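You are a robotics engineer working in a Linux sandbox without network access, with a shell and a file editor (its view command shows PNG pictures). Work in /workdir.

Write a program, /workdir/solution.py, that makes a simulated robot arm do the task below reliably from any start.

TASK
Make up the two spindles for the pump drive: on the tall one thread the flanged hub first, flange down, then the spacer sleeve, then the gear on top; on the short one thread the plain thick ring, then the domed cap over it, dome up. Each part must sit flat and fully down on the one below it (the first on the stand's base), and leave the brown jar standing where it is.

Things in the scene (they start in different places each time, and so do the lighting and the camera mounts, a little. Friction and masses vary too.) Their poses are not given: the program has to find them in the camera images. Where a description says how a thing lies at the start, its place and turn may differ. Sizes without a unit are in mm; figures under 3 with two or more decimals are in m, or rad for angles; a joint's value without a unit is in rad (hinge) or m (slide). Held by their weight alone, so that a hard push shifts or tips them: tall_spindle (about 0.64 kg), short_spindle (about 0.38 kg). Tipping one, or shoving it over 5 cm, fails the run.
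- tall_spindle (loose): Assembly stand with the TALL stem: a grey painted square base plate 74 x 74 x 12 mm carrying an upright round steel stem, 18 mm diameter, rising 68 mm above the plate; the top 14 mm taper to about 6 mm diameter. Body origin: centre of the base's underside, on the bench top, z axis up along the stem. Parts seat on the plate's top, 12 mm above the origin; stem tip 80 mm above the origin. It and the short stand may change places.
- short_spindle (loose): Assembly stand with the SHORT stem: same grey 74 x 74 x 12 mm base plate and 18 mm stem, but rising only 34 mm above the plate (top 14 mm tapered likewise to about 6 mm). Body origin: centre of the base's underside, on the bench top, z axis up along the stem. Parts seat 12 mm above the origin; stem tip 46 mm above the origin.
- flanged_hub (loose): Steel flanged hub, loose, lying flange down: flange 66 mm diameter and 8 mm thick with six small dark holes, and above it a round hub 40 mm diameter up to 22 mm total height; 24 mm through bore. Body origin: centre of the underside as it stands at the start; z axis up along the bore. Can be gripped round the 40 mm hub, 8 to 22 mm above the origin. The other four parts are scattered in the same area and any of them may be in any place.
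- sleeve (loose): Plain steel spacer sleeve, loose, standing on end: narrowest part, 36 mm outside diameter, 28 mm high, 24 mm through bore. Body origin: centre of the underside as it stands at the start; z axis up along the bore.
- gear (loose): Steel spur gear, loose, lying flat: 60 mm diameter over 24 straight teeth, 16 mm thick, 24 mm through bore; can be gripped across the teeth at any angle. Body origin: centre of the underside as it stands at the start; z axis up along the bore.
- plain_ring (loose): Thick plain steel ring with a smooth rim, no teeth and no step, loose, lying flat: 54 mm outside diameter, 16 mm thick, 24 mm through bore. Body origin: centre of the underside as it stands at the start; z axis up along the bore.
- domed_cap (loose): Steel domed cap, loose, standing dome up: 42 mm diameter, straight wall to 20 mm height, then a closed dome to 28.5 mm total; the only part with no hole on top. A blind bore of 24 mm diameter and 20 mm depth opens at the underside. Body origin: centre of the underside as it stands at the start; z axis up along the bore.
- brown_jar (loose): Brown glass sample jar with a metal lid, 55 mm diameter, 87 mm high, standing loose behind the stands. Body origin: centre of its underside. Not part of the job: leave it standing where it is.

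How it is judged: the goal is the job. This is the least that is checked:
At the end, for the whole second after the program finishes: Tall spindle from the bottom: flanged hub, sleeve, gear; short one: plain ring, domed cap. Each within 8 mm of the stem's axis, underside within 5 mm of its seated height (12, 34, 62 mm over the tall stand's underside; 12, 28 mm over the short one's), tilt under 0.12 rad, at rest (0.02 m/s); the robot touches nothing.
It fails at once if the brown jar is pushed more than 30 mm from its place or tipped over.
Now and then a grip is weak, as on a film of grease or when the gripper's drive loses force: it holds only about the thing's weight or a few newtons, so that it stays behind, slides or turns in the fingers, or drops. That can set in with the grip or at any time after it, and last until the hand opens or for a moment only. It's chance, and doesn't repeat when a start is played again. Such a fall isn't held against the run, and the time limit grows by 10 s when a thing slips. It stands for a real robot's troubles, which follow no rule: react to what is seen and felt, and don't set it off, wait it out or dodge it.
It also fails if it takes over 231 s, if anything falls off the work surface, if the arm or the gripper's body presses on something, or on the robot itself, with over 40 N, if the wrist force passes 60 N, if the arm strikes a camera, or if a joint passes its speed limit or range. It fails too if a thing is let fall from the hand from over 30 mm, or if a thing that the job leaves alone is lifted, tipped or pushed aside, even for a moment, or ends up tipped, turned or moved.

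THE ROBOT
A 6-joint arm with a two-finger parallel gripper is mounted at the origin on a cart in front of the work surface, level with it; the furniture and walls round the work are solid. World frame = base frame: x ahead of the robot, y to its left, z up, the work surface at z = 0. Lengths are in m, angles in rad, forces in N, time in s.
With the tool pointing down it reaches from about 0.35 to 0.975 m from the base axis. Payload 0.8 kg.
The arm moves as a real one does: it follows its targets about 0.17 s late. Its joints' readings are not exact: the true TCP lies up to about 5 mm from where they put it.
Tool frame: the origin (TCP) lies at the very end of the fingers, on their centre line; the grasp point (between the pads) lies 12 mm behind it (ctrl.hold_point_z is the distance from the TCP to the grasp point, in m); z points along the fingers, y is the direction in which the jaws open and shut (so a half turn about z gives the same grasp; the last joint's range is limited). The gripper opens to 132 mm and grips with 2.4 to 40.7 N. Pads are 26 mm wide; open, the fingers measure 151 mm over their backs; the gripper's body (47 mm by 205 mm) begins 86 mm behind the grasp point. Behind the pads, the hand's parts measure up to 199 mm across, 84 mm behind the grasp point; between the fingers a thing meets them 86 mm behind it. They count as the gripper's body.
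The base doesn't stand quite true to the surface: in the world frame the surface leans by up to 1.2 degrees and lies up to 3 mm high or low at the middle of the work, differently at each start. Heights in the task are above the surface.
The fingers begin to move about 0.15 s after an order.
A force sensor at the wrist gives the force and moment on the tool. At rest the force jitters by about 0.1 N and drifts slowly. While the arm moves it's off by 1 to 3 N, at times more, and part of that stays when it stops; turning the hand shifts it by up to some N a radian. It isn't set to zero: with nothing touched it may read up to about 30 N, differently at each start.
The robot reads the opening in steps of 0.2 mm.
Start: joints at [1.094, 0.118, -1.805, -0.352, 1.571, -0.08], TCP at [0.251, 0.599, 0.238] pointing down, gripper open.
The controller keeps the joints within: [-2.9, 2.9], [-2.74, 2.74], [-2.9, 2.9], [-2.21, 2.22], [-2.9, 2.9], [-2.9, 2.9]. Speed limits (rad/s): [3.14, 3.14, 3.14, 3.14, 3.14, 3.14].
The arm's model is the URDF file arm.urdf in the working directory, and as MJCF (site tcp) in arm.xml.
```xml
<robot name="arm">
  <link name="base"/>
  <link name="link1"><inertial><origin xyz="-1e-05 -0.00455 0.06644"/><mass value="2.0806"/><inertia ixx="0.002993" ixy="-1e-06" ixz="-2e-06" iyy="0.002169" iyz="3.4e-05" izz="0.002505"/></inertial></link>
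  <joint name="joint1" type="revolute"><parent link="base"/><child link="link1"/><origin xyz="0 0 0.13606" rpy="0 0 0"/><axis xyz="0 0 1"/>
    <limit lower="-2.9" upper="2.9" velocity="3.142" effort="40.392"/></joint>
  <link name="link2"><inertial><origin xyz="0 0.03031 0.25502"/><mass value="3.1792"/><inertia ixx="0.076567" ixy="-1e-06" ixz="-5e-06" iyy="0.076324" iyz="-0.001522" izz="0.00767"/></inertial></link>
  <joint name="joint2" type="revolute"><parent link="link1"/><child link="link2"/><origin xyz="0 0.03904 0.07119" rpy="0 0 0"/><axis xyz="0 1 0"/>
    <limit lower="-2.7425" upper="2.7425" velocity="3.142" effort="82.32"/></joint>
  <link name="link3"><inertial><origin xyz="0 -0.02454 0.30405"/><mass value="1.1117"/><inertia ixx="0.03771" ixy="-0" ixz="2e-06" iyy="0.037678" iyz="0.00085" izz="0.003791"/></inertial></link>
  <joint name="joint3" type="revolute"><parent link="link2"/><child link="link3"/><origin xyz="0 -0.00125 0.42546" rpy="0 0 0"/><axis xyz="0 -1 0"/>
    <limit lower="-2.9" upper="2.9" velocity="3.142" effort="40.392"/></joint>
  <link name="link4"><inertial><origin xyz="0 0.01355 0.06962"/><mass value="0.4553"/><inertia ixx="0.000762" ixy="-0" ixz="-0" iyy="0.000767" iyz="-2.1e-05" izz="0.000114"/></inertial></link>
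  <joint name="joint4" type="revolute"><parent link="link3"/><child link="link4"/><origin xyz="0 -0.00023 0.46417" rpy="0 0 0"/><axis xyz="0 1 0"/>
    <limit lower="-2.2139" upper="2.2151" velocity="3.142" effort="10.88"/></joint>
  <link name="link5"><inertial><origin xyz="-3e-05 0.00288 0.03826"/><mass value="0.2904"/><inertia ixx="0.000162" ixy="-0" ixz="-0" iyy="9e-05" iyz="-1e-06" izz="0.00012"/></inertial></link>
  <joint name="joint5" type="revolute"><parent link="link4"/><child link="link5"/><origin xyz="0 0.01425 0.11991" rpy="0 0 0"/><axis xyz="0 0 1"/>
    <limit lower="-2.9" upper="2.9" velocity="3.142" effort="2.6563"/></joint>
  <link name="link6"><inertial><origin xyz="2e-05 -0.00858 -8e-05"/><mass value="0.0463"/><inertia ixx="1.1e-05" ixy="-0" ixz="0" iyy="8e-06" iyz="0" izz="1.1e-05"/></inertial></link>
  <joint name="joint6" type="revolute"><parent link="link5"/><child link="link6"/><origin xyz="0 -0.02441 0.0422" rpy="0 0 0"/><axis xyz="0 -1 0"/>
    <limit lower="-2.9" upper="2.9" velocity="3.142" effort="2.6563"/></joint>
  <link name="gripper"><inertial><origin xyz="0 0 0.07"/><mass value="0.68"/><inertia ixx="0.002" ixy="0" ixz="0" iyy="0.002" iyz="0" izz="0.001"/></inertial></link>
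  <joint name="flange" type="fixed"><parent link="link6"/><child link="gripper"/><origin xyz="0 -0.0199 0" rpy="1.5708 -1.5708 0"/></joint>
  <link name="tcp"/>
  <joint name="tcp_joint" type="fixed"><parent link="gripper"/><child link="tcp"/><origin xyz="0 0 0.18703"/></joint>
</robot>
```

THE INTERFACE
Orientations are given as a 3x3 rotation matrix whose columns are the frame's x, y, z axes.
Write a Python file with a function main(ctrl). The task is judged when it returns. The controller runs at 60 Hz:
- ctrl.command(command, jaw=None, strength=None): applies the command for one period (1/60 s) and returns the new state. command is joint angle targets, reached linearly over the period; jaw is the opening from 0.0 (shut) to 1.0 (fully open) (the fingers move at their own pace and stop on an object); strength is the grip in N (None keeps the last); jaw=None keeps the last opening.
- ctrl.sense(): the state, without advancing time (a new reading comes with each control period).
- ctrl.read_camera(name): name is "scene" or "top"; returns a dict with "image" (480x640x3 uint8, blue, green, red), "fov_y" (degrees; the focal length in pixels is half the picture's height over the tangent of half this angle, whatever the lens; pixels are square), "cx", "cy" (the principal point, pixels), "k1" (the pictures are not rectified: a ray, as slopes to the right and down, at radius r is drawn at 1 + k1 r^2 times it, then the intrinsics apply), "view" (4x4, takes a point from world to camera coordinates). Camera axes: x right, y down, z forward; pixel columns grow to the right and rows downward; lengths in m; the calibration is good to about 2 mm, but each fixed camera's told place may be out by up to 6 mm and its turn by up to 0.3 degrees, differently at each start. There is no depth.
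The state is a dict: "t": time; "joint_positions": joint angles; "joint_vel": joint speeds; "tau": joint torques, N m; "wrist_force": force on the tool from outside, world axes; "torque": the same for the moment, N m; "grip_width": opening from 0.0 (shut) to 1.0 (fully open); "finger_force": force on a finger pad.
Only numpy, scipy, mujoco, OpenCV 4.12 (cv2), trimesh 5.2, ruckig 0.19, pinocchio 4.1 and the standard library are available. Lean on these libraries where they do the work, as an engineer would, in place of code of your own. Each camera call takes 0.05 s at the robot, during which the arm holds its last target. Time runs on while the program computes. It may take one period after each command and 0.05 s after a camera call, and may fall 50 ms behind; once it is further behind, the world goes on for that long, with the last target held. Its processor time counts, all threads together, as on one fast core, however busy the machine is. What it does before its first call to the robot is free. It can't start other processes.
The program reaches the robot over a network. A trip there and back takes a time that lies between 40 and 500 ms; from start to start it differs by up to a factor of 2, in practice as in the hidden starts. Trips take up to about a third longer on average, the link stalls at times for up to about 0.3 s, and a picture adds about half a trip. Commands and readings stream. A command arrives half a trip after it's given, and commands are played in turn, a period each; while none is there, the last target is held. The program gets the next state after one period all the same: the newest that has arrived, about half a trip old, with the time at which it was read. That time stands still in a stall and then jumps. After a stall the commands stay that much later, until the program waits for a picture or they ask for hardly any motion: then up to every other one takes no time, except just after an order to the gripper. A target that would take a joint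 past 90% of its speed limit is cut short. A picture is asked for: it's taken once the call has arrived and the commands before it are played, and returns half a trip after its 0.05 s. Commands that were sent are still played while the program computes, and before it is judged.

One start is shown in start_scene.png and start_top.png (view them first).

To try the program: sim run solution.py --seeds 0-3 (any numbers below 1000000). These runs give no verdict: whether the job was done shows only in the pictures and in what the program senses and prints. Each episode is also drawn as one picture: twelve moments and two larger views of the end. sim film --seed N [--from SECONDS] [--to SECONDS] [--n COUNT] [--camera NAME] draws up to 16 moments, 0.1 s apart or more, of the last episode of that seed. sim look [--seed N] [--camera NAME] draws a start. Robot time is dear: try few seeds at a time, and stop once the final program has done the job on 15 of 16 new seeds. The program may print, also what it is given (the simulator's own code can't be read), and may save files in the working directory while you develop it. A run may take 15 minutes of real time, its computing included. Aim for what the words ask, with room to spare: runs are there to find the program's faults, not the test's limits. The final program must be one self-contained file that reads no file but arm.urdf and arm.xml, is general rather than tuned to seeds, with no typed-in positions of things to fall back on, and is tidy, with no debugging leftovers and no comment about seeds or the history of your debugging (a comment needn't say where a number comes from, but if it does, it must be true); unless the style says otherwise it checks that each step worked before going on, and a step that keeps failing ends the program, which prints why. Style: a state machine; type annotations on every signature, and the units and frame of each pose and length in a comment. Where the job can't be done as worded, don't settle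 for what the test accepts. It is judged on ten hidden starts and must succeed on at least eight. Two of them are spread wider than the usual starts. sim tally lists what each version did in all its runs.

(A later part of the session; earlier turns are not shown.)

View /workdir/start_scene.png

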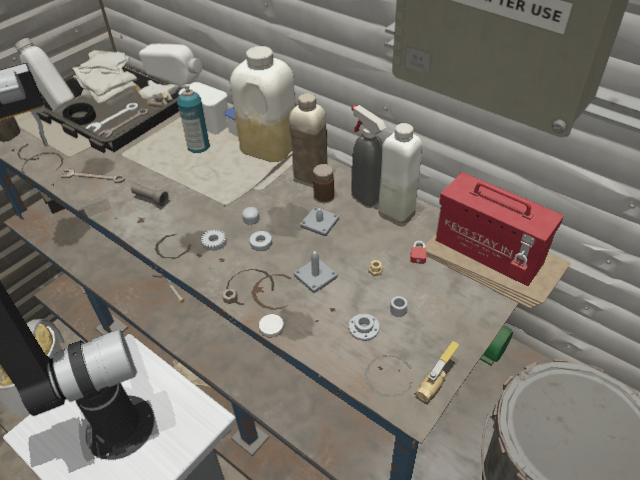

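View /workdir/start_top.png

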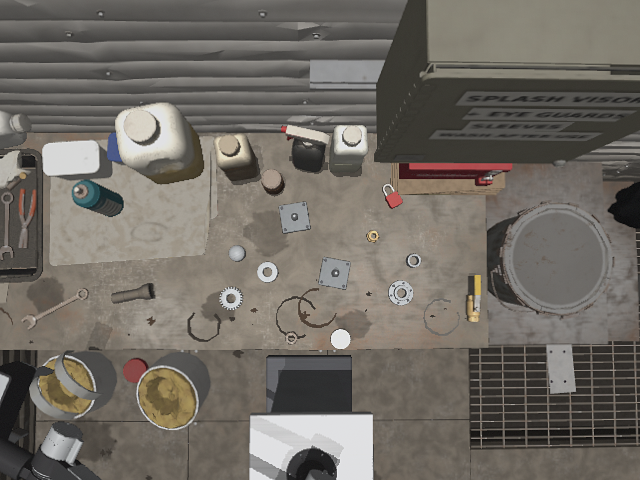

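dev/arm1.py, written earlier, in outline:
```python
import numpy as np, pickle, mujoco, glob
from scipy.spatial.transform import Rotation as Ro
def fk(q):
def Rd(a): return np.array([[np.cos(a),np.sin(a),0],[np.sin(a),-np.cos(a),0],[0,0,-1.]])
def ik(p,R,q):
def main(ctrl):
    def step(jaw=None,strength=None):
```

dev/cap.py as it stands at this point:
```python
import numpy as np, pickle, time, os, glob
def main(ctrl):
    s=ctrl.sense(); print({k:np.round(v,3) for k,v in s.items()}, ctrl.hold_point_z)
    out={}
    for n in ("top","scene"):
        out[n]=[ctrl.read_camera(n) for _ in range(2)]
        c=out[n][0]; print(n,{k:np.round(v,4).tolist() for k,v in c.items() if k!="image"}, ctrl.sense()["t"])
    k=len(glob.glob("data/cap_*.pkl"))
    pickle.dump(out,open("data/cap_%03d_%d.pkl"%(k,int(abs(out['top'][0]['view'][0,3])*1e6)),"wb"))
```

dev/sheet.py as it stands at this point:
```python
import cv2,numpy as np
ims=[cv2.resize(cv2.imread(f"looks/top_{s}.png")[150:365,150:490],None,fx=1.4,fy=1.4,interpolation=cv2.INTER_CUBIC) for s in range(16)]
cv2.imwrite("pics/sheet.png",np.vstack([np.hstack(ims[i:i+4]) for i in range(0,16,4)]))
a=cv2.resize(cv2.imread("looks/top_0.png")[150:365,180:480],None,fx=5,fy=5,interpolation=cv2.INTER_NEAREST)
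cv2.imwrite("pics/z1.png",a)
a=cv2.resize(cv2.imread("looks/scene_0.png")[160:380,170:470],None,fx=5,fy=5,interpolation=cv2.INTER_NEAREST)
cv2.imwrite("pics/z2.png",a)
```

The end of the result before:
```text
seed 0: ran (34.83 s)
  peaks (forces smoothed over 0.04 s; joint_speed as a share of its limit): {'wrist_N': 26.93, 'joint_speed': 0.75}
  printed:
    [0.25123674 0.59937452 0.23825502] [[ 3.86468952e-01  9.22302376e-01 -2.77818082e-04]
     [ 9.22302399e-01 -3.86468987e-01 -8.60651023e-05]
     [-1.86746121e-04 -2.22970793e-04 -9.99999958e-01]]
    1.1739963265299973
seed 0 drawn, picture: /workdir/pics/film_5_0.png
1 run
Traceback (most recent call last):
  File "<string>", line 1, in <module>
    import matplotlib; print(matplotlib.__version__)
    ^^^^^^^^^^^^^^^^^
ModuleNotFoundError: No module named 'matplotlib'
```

```bash
cd /workdir; cat > dev/plot.py <<'E'
import cv2,numpy as np
def plot(rows,fn,W=1800,H=200):
    out=[]
    for name,t,Y in rows:
        im=np.full((H,W,3),255,np.uint8); Y=np.array(Y,float).reshape(len(t),-1); t=np.array(t)
        lo,hi=Y.min(),Y.max()+1e-9
        for s in range(int(t[0]),int(t[-1])+1):
            x=int((s-t[0])/(t[-1]-t[0])*(W-1)); cv2.line(im,(x,0),(x,H),(230,230,230))
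            if s%2==0: cv2.putText(im,str(s),(x,H-3),0,.35,(0,0,0))
        if lo<0<hi: y=int(H-10-(0-lo)/(hi-lo)*(H-25)); cv2.line(im,(0,y),(W,y),(180,180,180))
        for k in range(Y.shape[1]):
            P=np.c_[(t-t[0])/(t[-1]-t[0])*(W-1),H-10-(Y[:,k]-lo)/(hi-lo)*(H-25)].astype(np.int32)
            cv2.polylines(im,[P],False,[(0,0,255),(0,160,0),(255,0,0),(0,0,0),(200,0,200),(0,180,220)][k])
        cv2.putText(im,f"{name} [{lo:.4g},{hi:.4g}]",(5,12),0,.5,(0,0,0)); cv2.line(im,(0,H-1),(W,H-1),(0,0,0)); out.append(im)
    cv2.imwrite(fn,np.vstack(out))
E
cat > dev/an1.py <<'E'
import sys; sys.path.insert(0,'dev')
from arm1 import *; from plot import plot; import cv2
log,pics=pickle.load(open(sys.argv[1],"rb"))
t=np.arange(len(log))/60; S=[l[3] for l in log]
P=np.array([fk(s['joint_positions'])[0] for s in S]); C=np.array([l[1] for l in log])
g=lambda k:np.array([s[k] for s in S])
F=g('wrist_force');T=g('torque')
plot([('z',t,np.clip(np.c_[C[:,2],P[:,2]],-1,.05)),('err mm',t,np.clip((P-C)*1e3,-8,8)),('qerr',t,np.clip(g('joint_positions')-np.array([l[0] for l in log]),-.02,.02)),('F',t,np.clip(F-F[50],-10,10)),('T',t,T-T[50]),('w',t,np.c_[g('grip_width'),g('finger_force')/40]),('dt',t,g('t')-t)],'pics/p.png')
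cv2.imwrite('pics/z1.png',np.vstack([np.hstack([cv2.resize(c['image'][120:400,150:490],None,fx=2,fy=2) for c in pics[i]]) for i in (1,2,3)]))
E
python dev/an1.py data/arm_0.pkl
```

View /workdir/pics/p.png

View /workdir/pics/z1.png

View /workdir/pics/film_5_0.png

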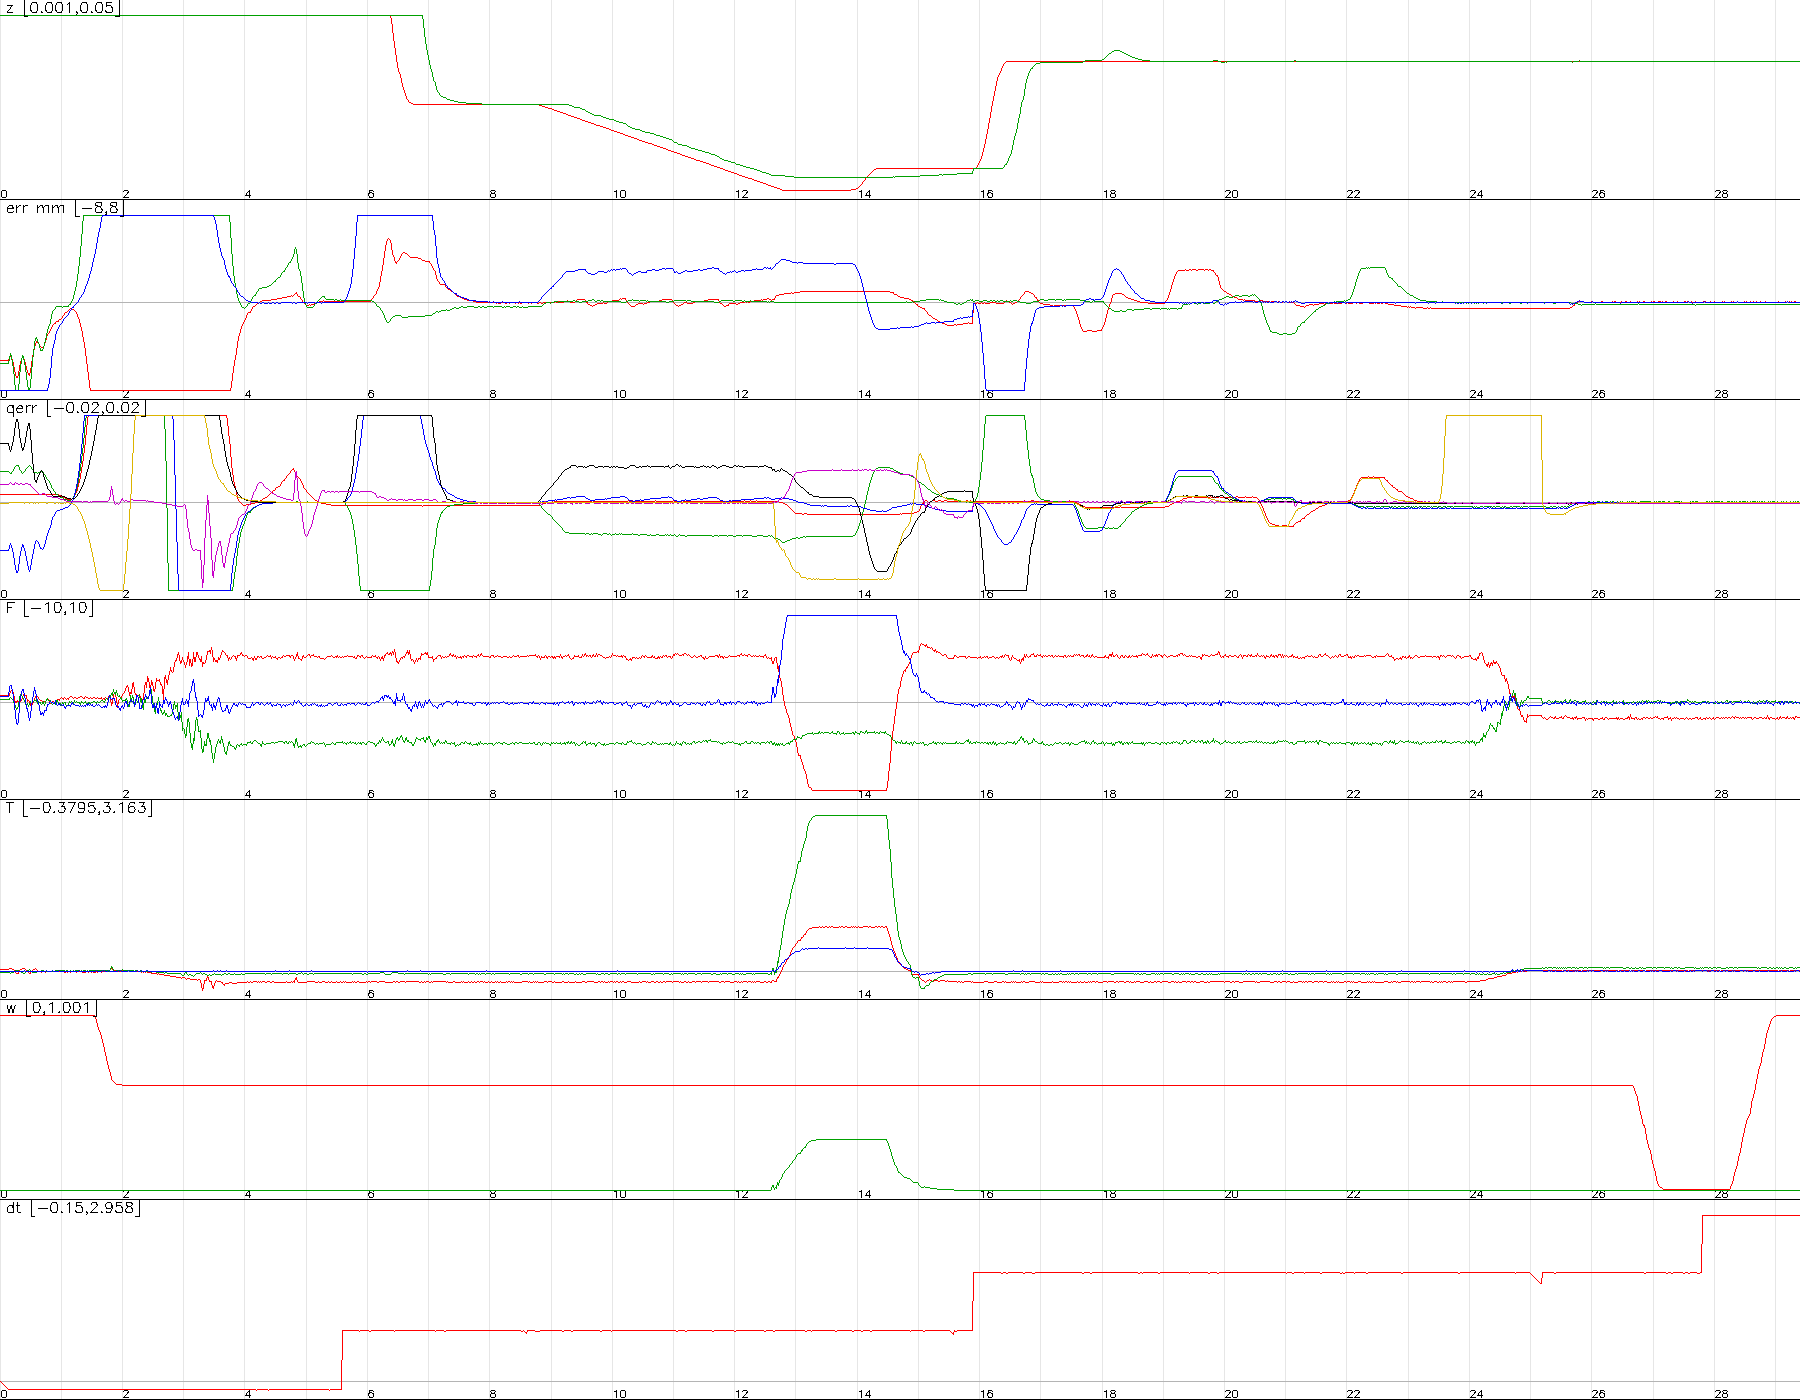

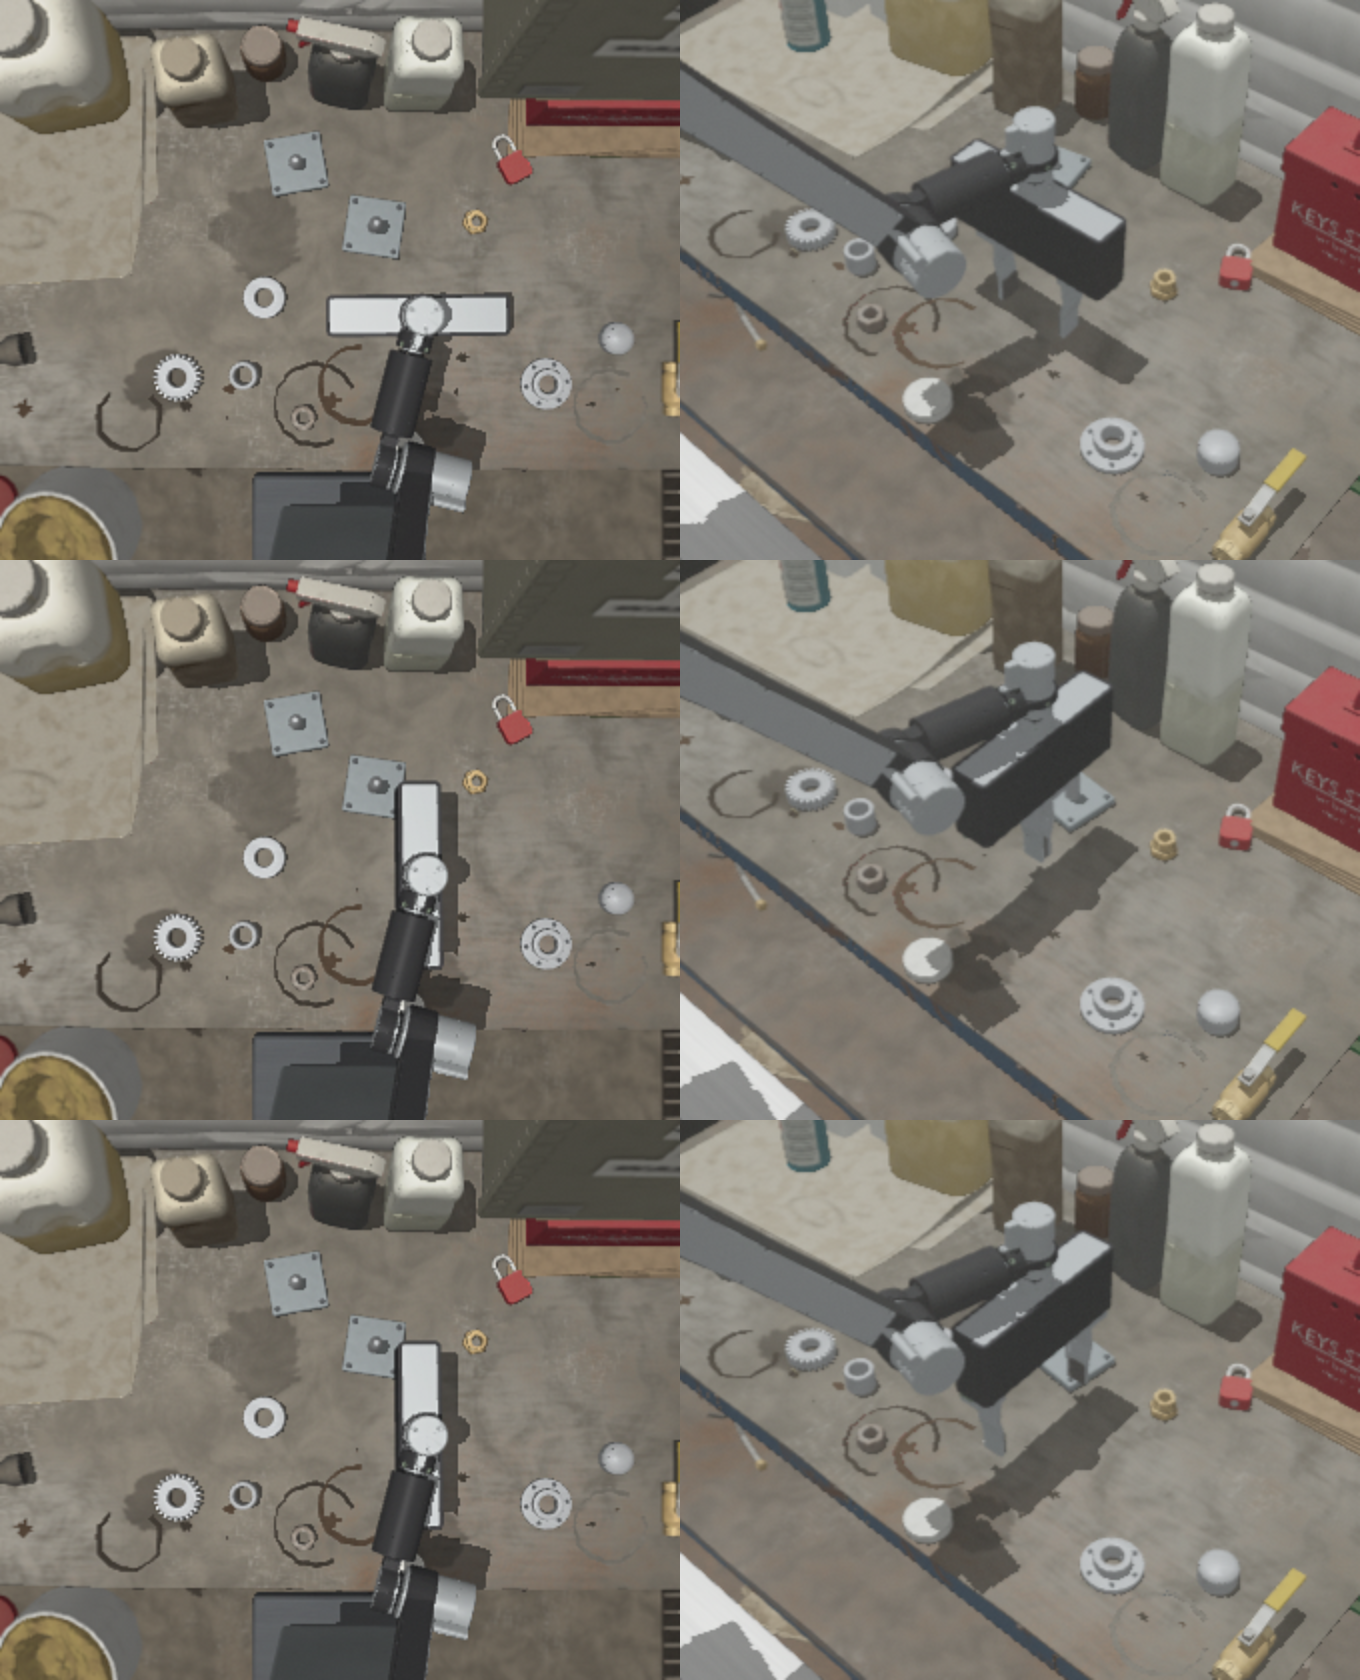

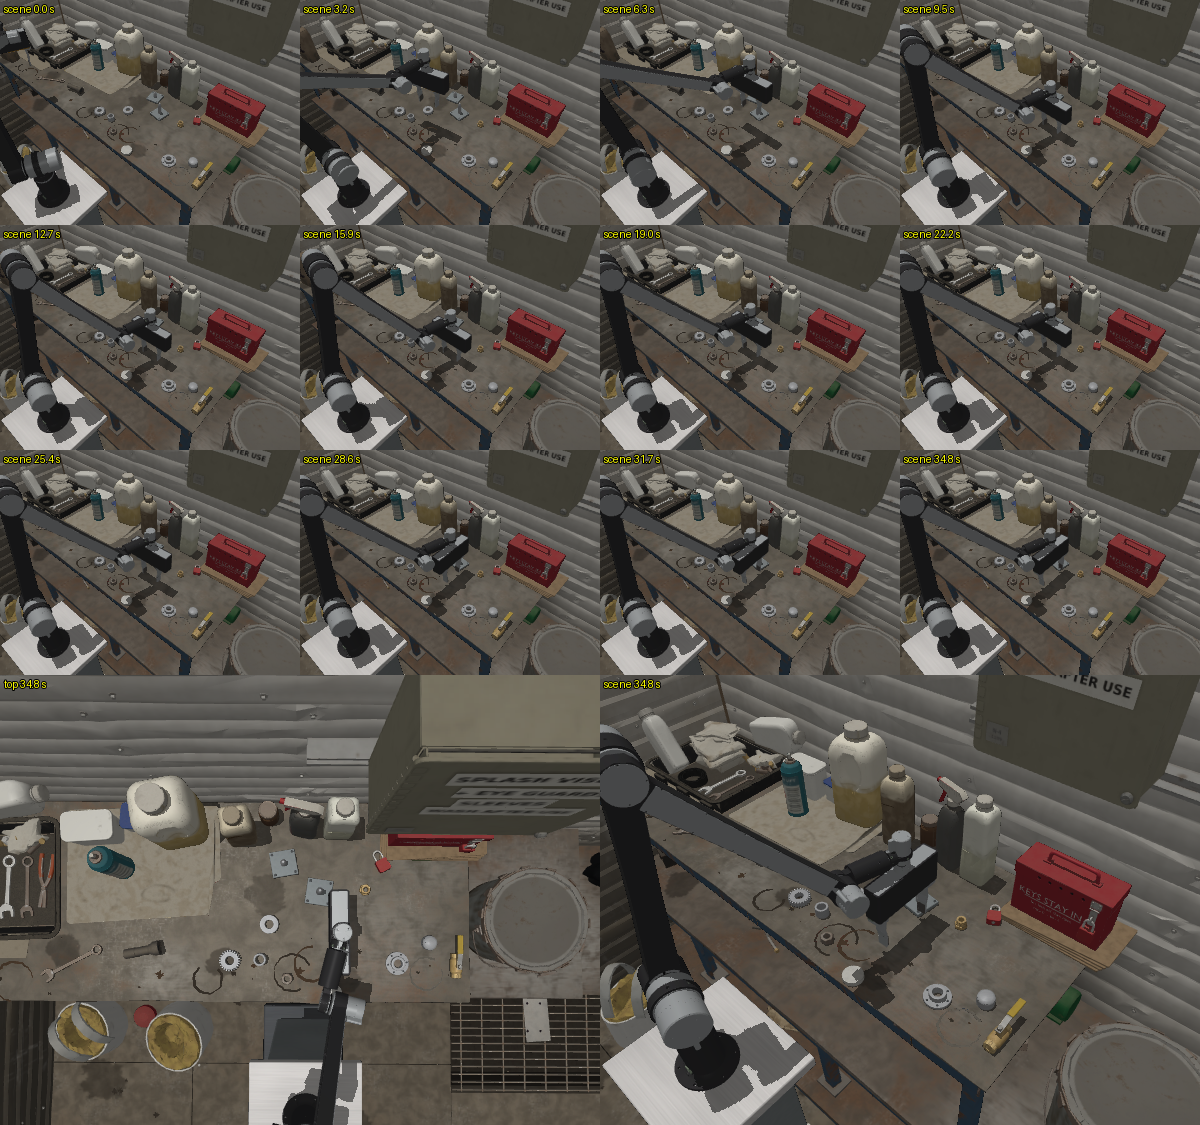

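```bash
cd /workdir; cat > dev/cap.py <<'E'
import pickle
def main(ctrl):
    out={n:[ctrl.read_camera(n)] for n in ("top","scene")}
    pickle.dump(out,open("data/cap_000_%d.pkl"%(int(abs(out['top'][0]['view'][0,3])*1e9)),"wb"))
E
sim run dev/cap.py --seeds 4-39 | grep -c ran
cat > dev/name.py <<'E'
import pickle,glob,cv2,numpy as np,os
L=[cv2.resize(cv2.imread(f"looks/top_{s}.png",0),(160,120),interpolation=cv2.INTER_AREA).astype(float) for s in range(40)]
for f in glob.glob("data/cap_*"):
    o=pickle.load(open(f,'rb')); g=cv2.resize(cv2.cvtColor(o['top'][0]['image'],6),(160,120),interpolation=cv2.INTER_AREA)
    e=[np.abs(g-l).mean() for l in L]; s=int(np.argmin(e)); print(s,round(e[s],1),end='; '); os.rename(f,f"data/s{s}.pkl")
E
python dev/name.py
cat > dev/feat.py <<'E'
import pickle,cv2,numpy as np
rows=[]
for s in (1,5,11,13,17,22,27,33):
    im=pickle.load(open(f"data/s{s}.pkl",'rb'))['top'][0]['image'][150:365,140:490]
    f=np.log(im.astype(np.float32)+8); c=f[...,0]-f[...,2]; c-=np.median(c)
    v=cv2.cvtColor(np.clip(c*500+80,0,255).astype(np.uint8),8)
    rows.append(np.hstack([im,v]))
cv2.imwrite('pics/z1.png',cv2.resize(np.hstack([np.vstack(rows[:4]),np.vstack(rows[4:])]),None,fx=1.4,fy=1.4))
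o=pickle.load(open("data/s0.pkl",'rb'))['top']; print((o[0]['image'].astype(float)-o[1]['image']).std()/1.41)
log,pics=pickle.load(open("data/arm_0.pkl","rb"))
cv2.imwrite('pics/z2.png',np.vstack([np.hstack([cv2.resize(pics[i][0]['image'][215:335,290:430],None,fx=6,fy=6,interpolation=0),cv2.resize(pics[i][1]['image'][150:270,260:400],None,fx=6,fy=6,interpolation=0)]) for i in (1,2)]))
E
python dev/feat.py
```

View /workdir/pics/z1.png

View /workdir/pics/z2.png

```text
36
15 0.6; 31 0.6; 27 0.6; 10 0.5; 1 0.6; 13 0.6; 35 0.5; 11 0.5; 34 0.5; 8 0.6; 19 0.5; 26 0.6; 33 0.6; 39 0.6; 22 0.5; 9 0.6; 32 0.6; 5 0.5; 38 0.6; 18 0.5; 3 0.5; 36 0.5; 14 0.5; 0 0.7; 21 0.5; 12 0.6; 23 0.5; 4 0.5; 2 0.5; 20 0.5; 25 0.5; 37 0.6; 24 0.5; 30 0.5; 17 0.5; 28 0.5; 29 0.6; 7 0.6; 6 0.6; 16 0.6; 2.159476036058629
```

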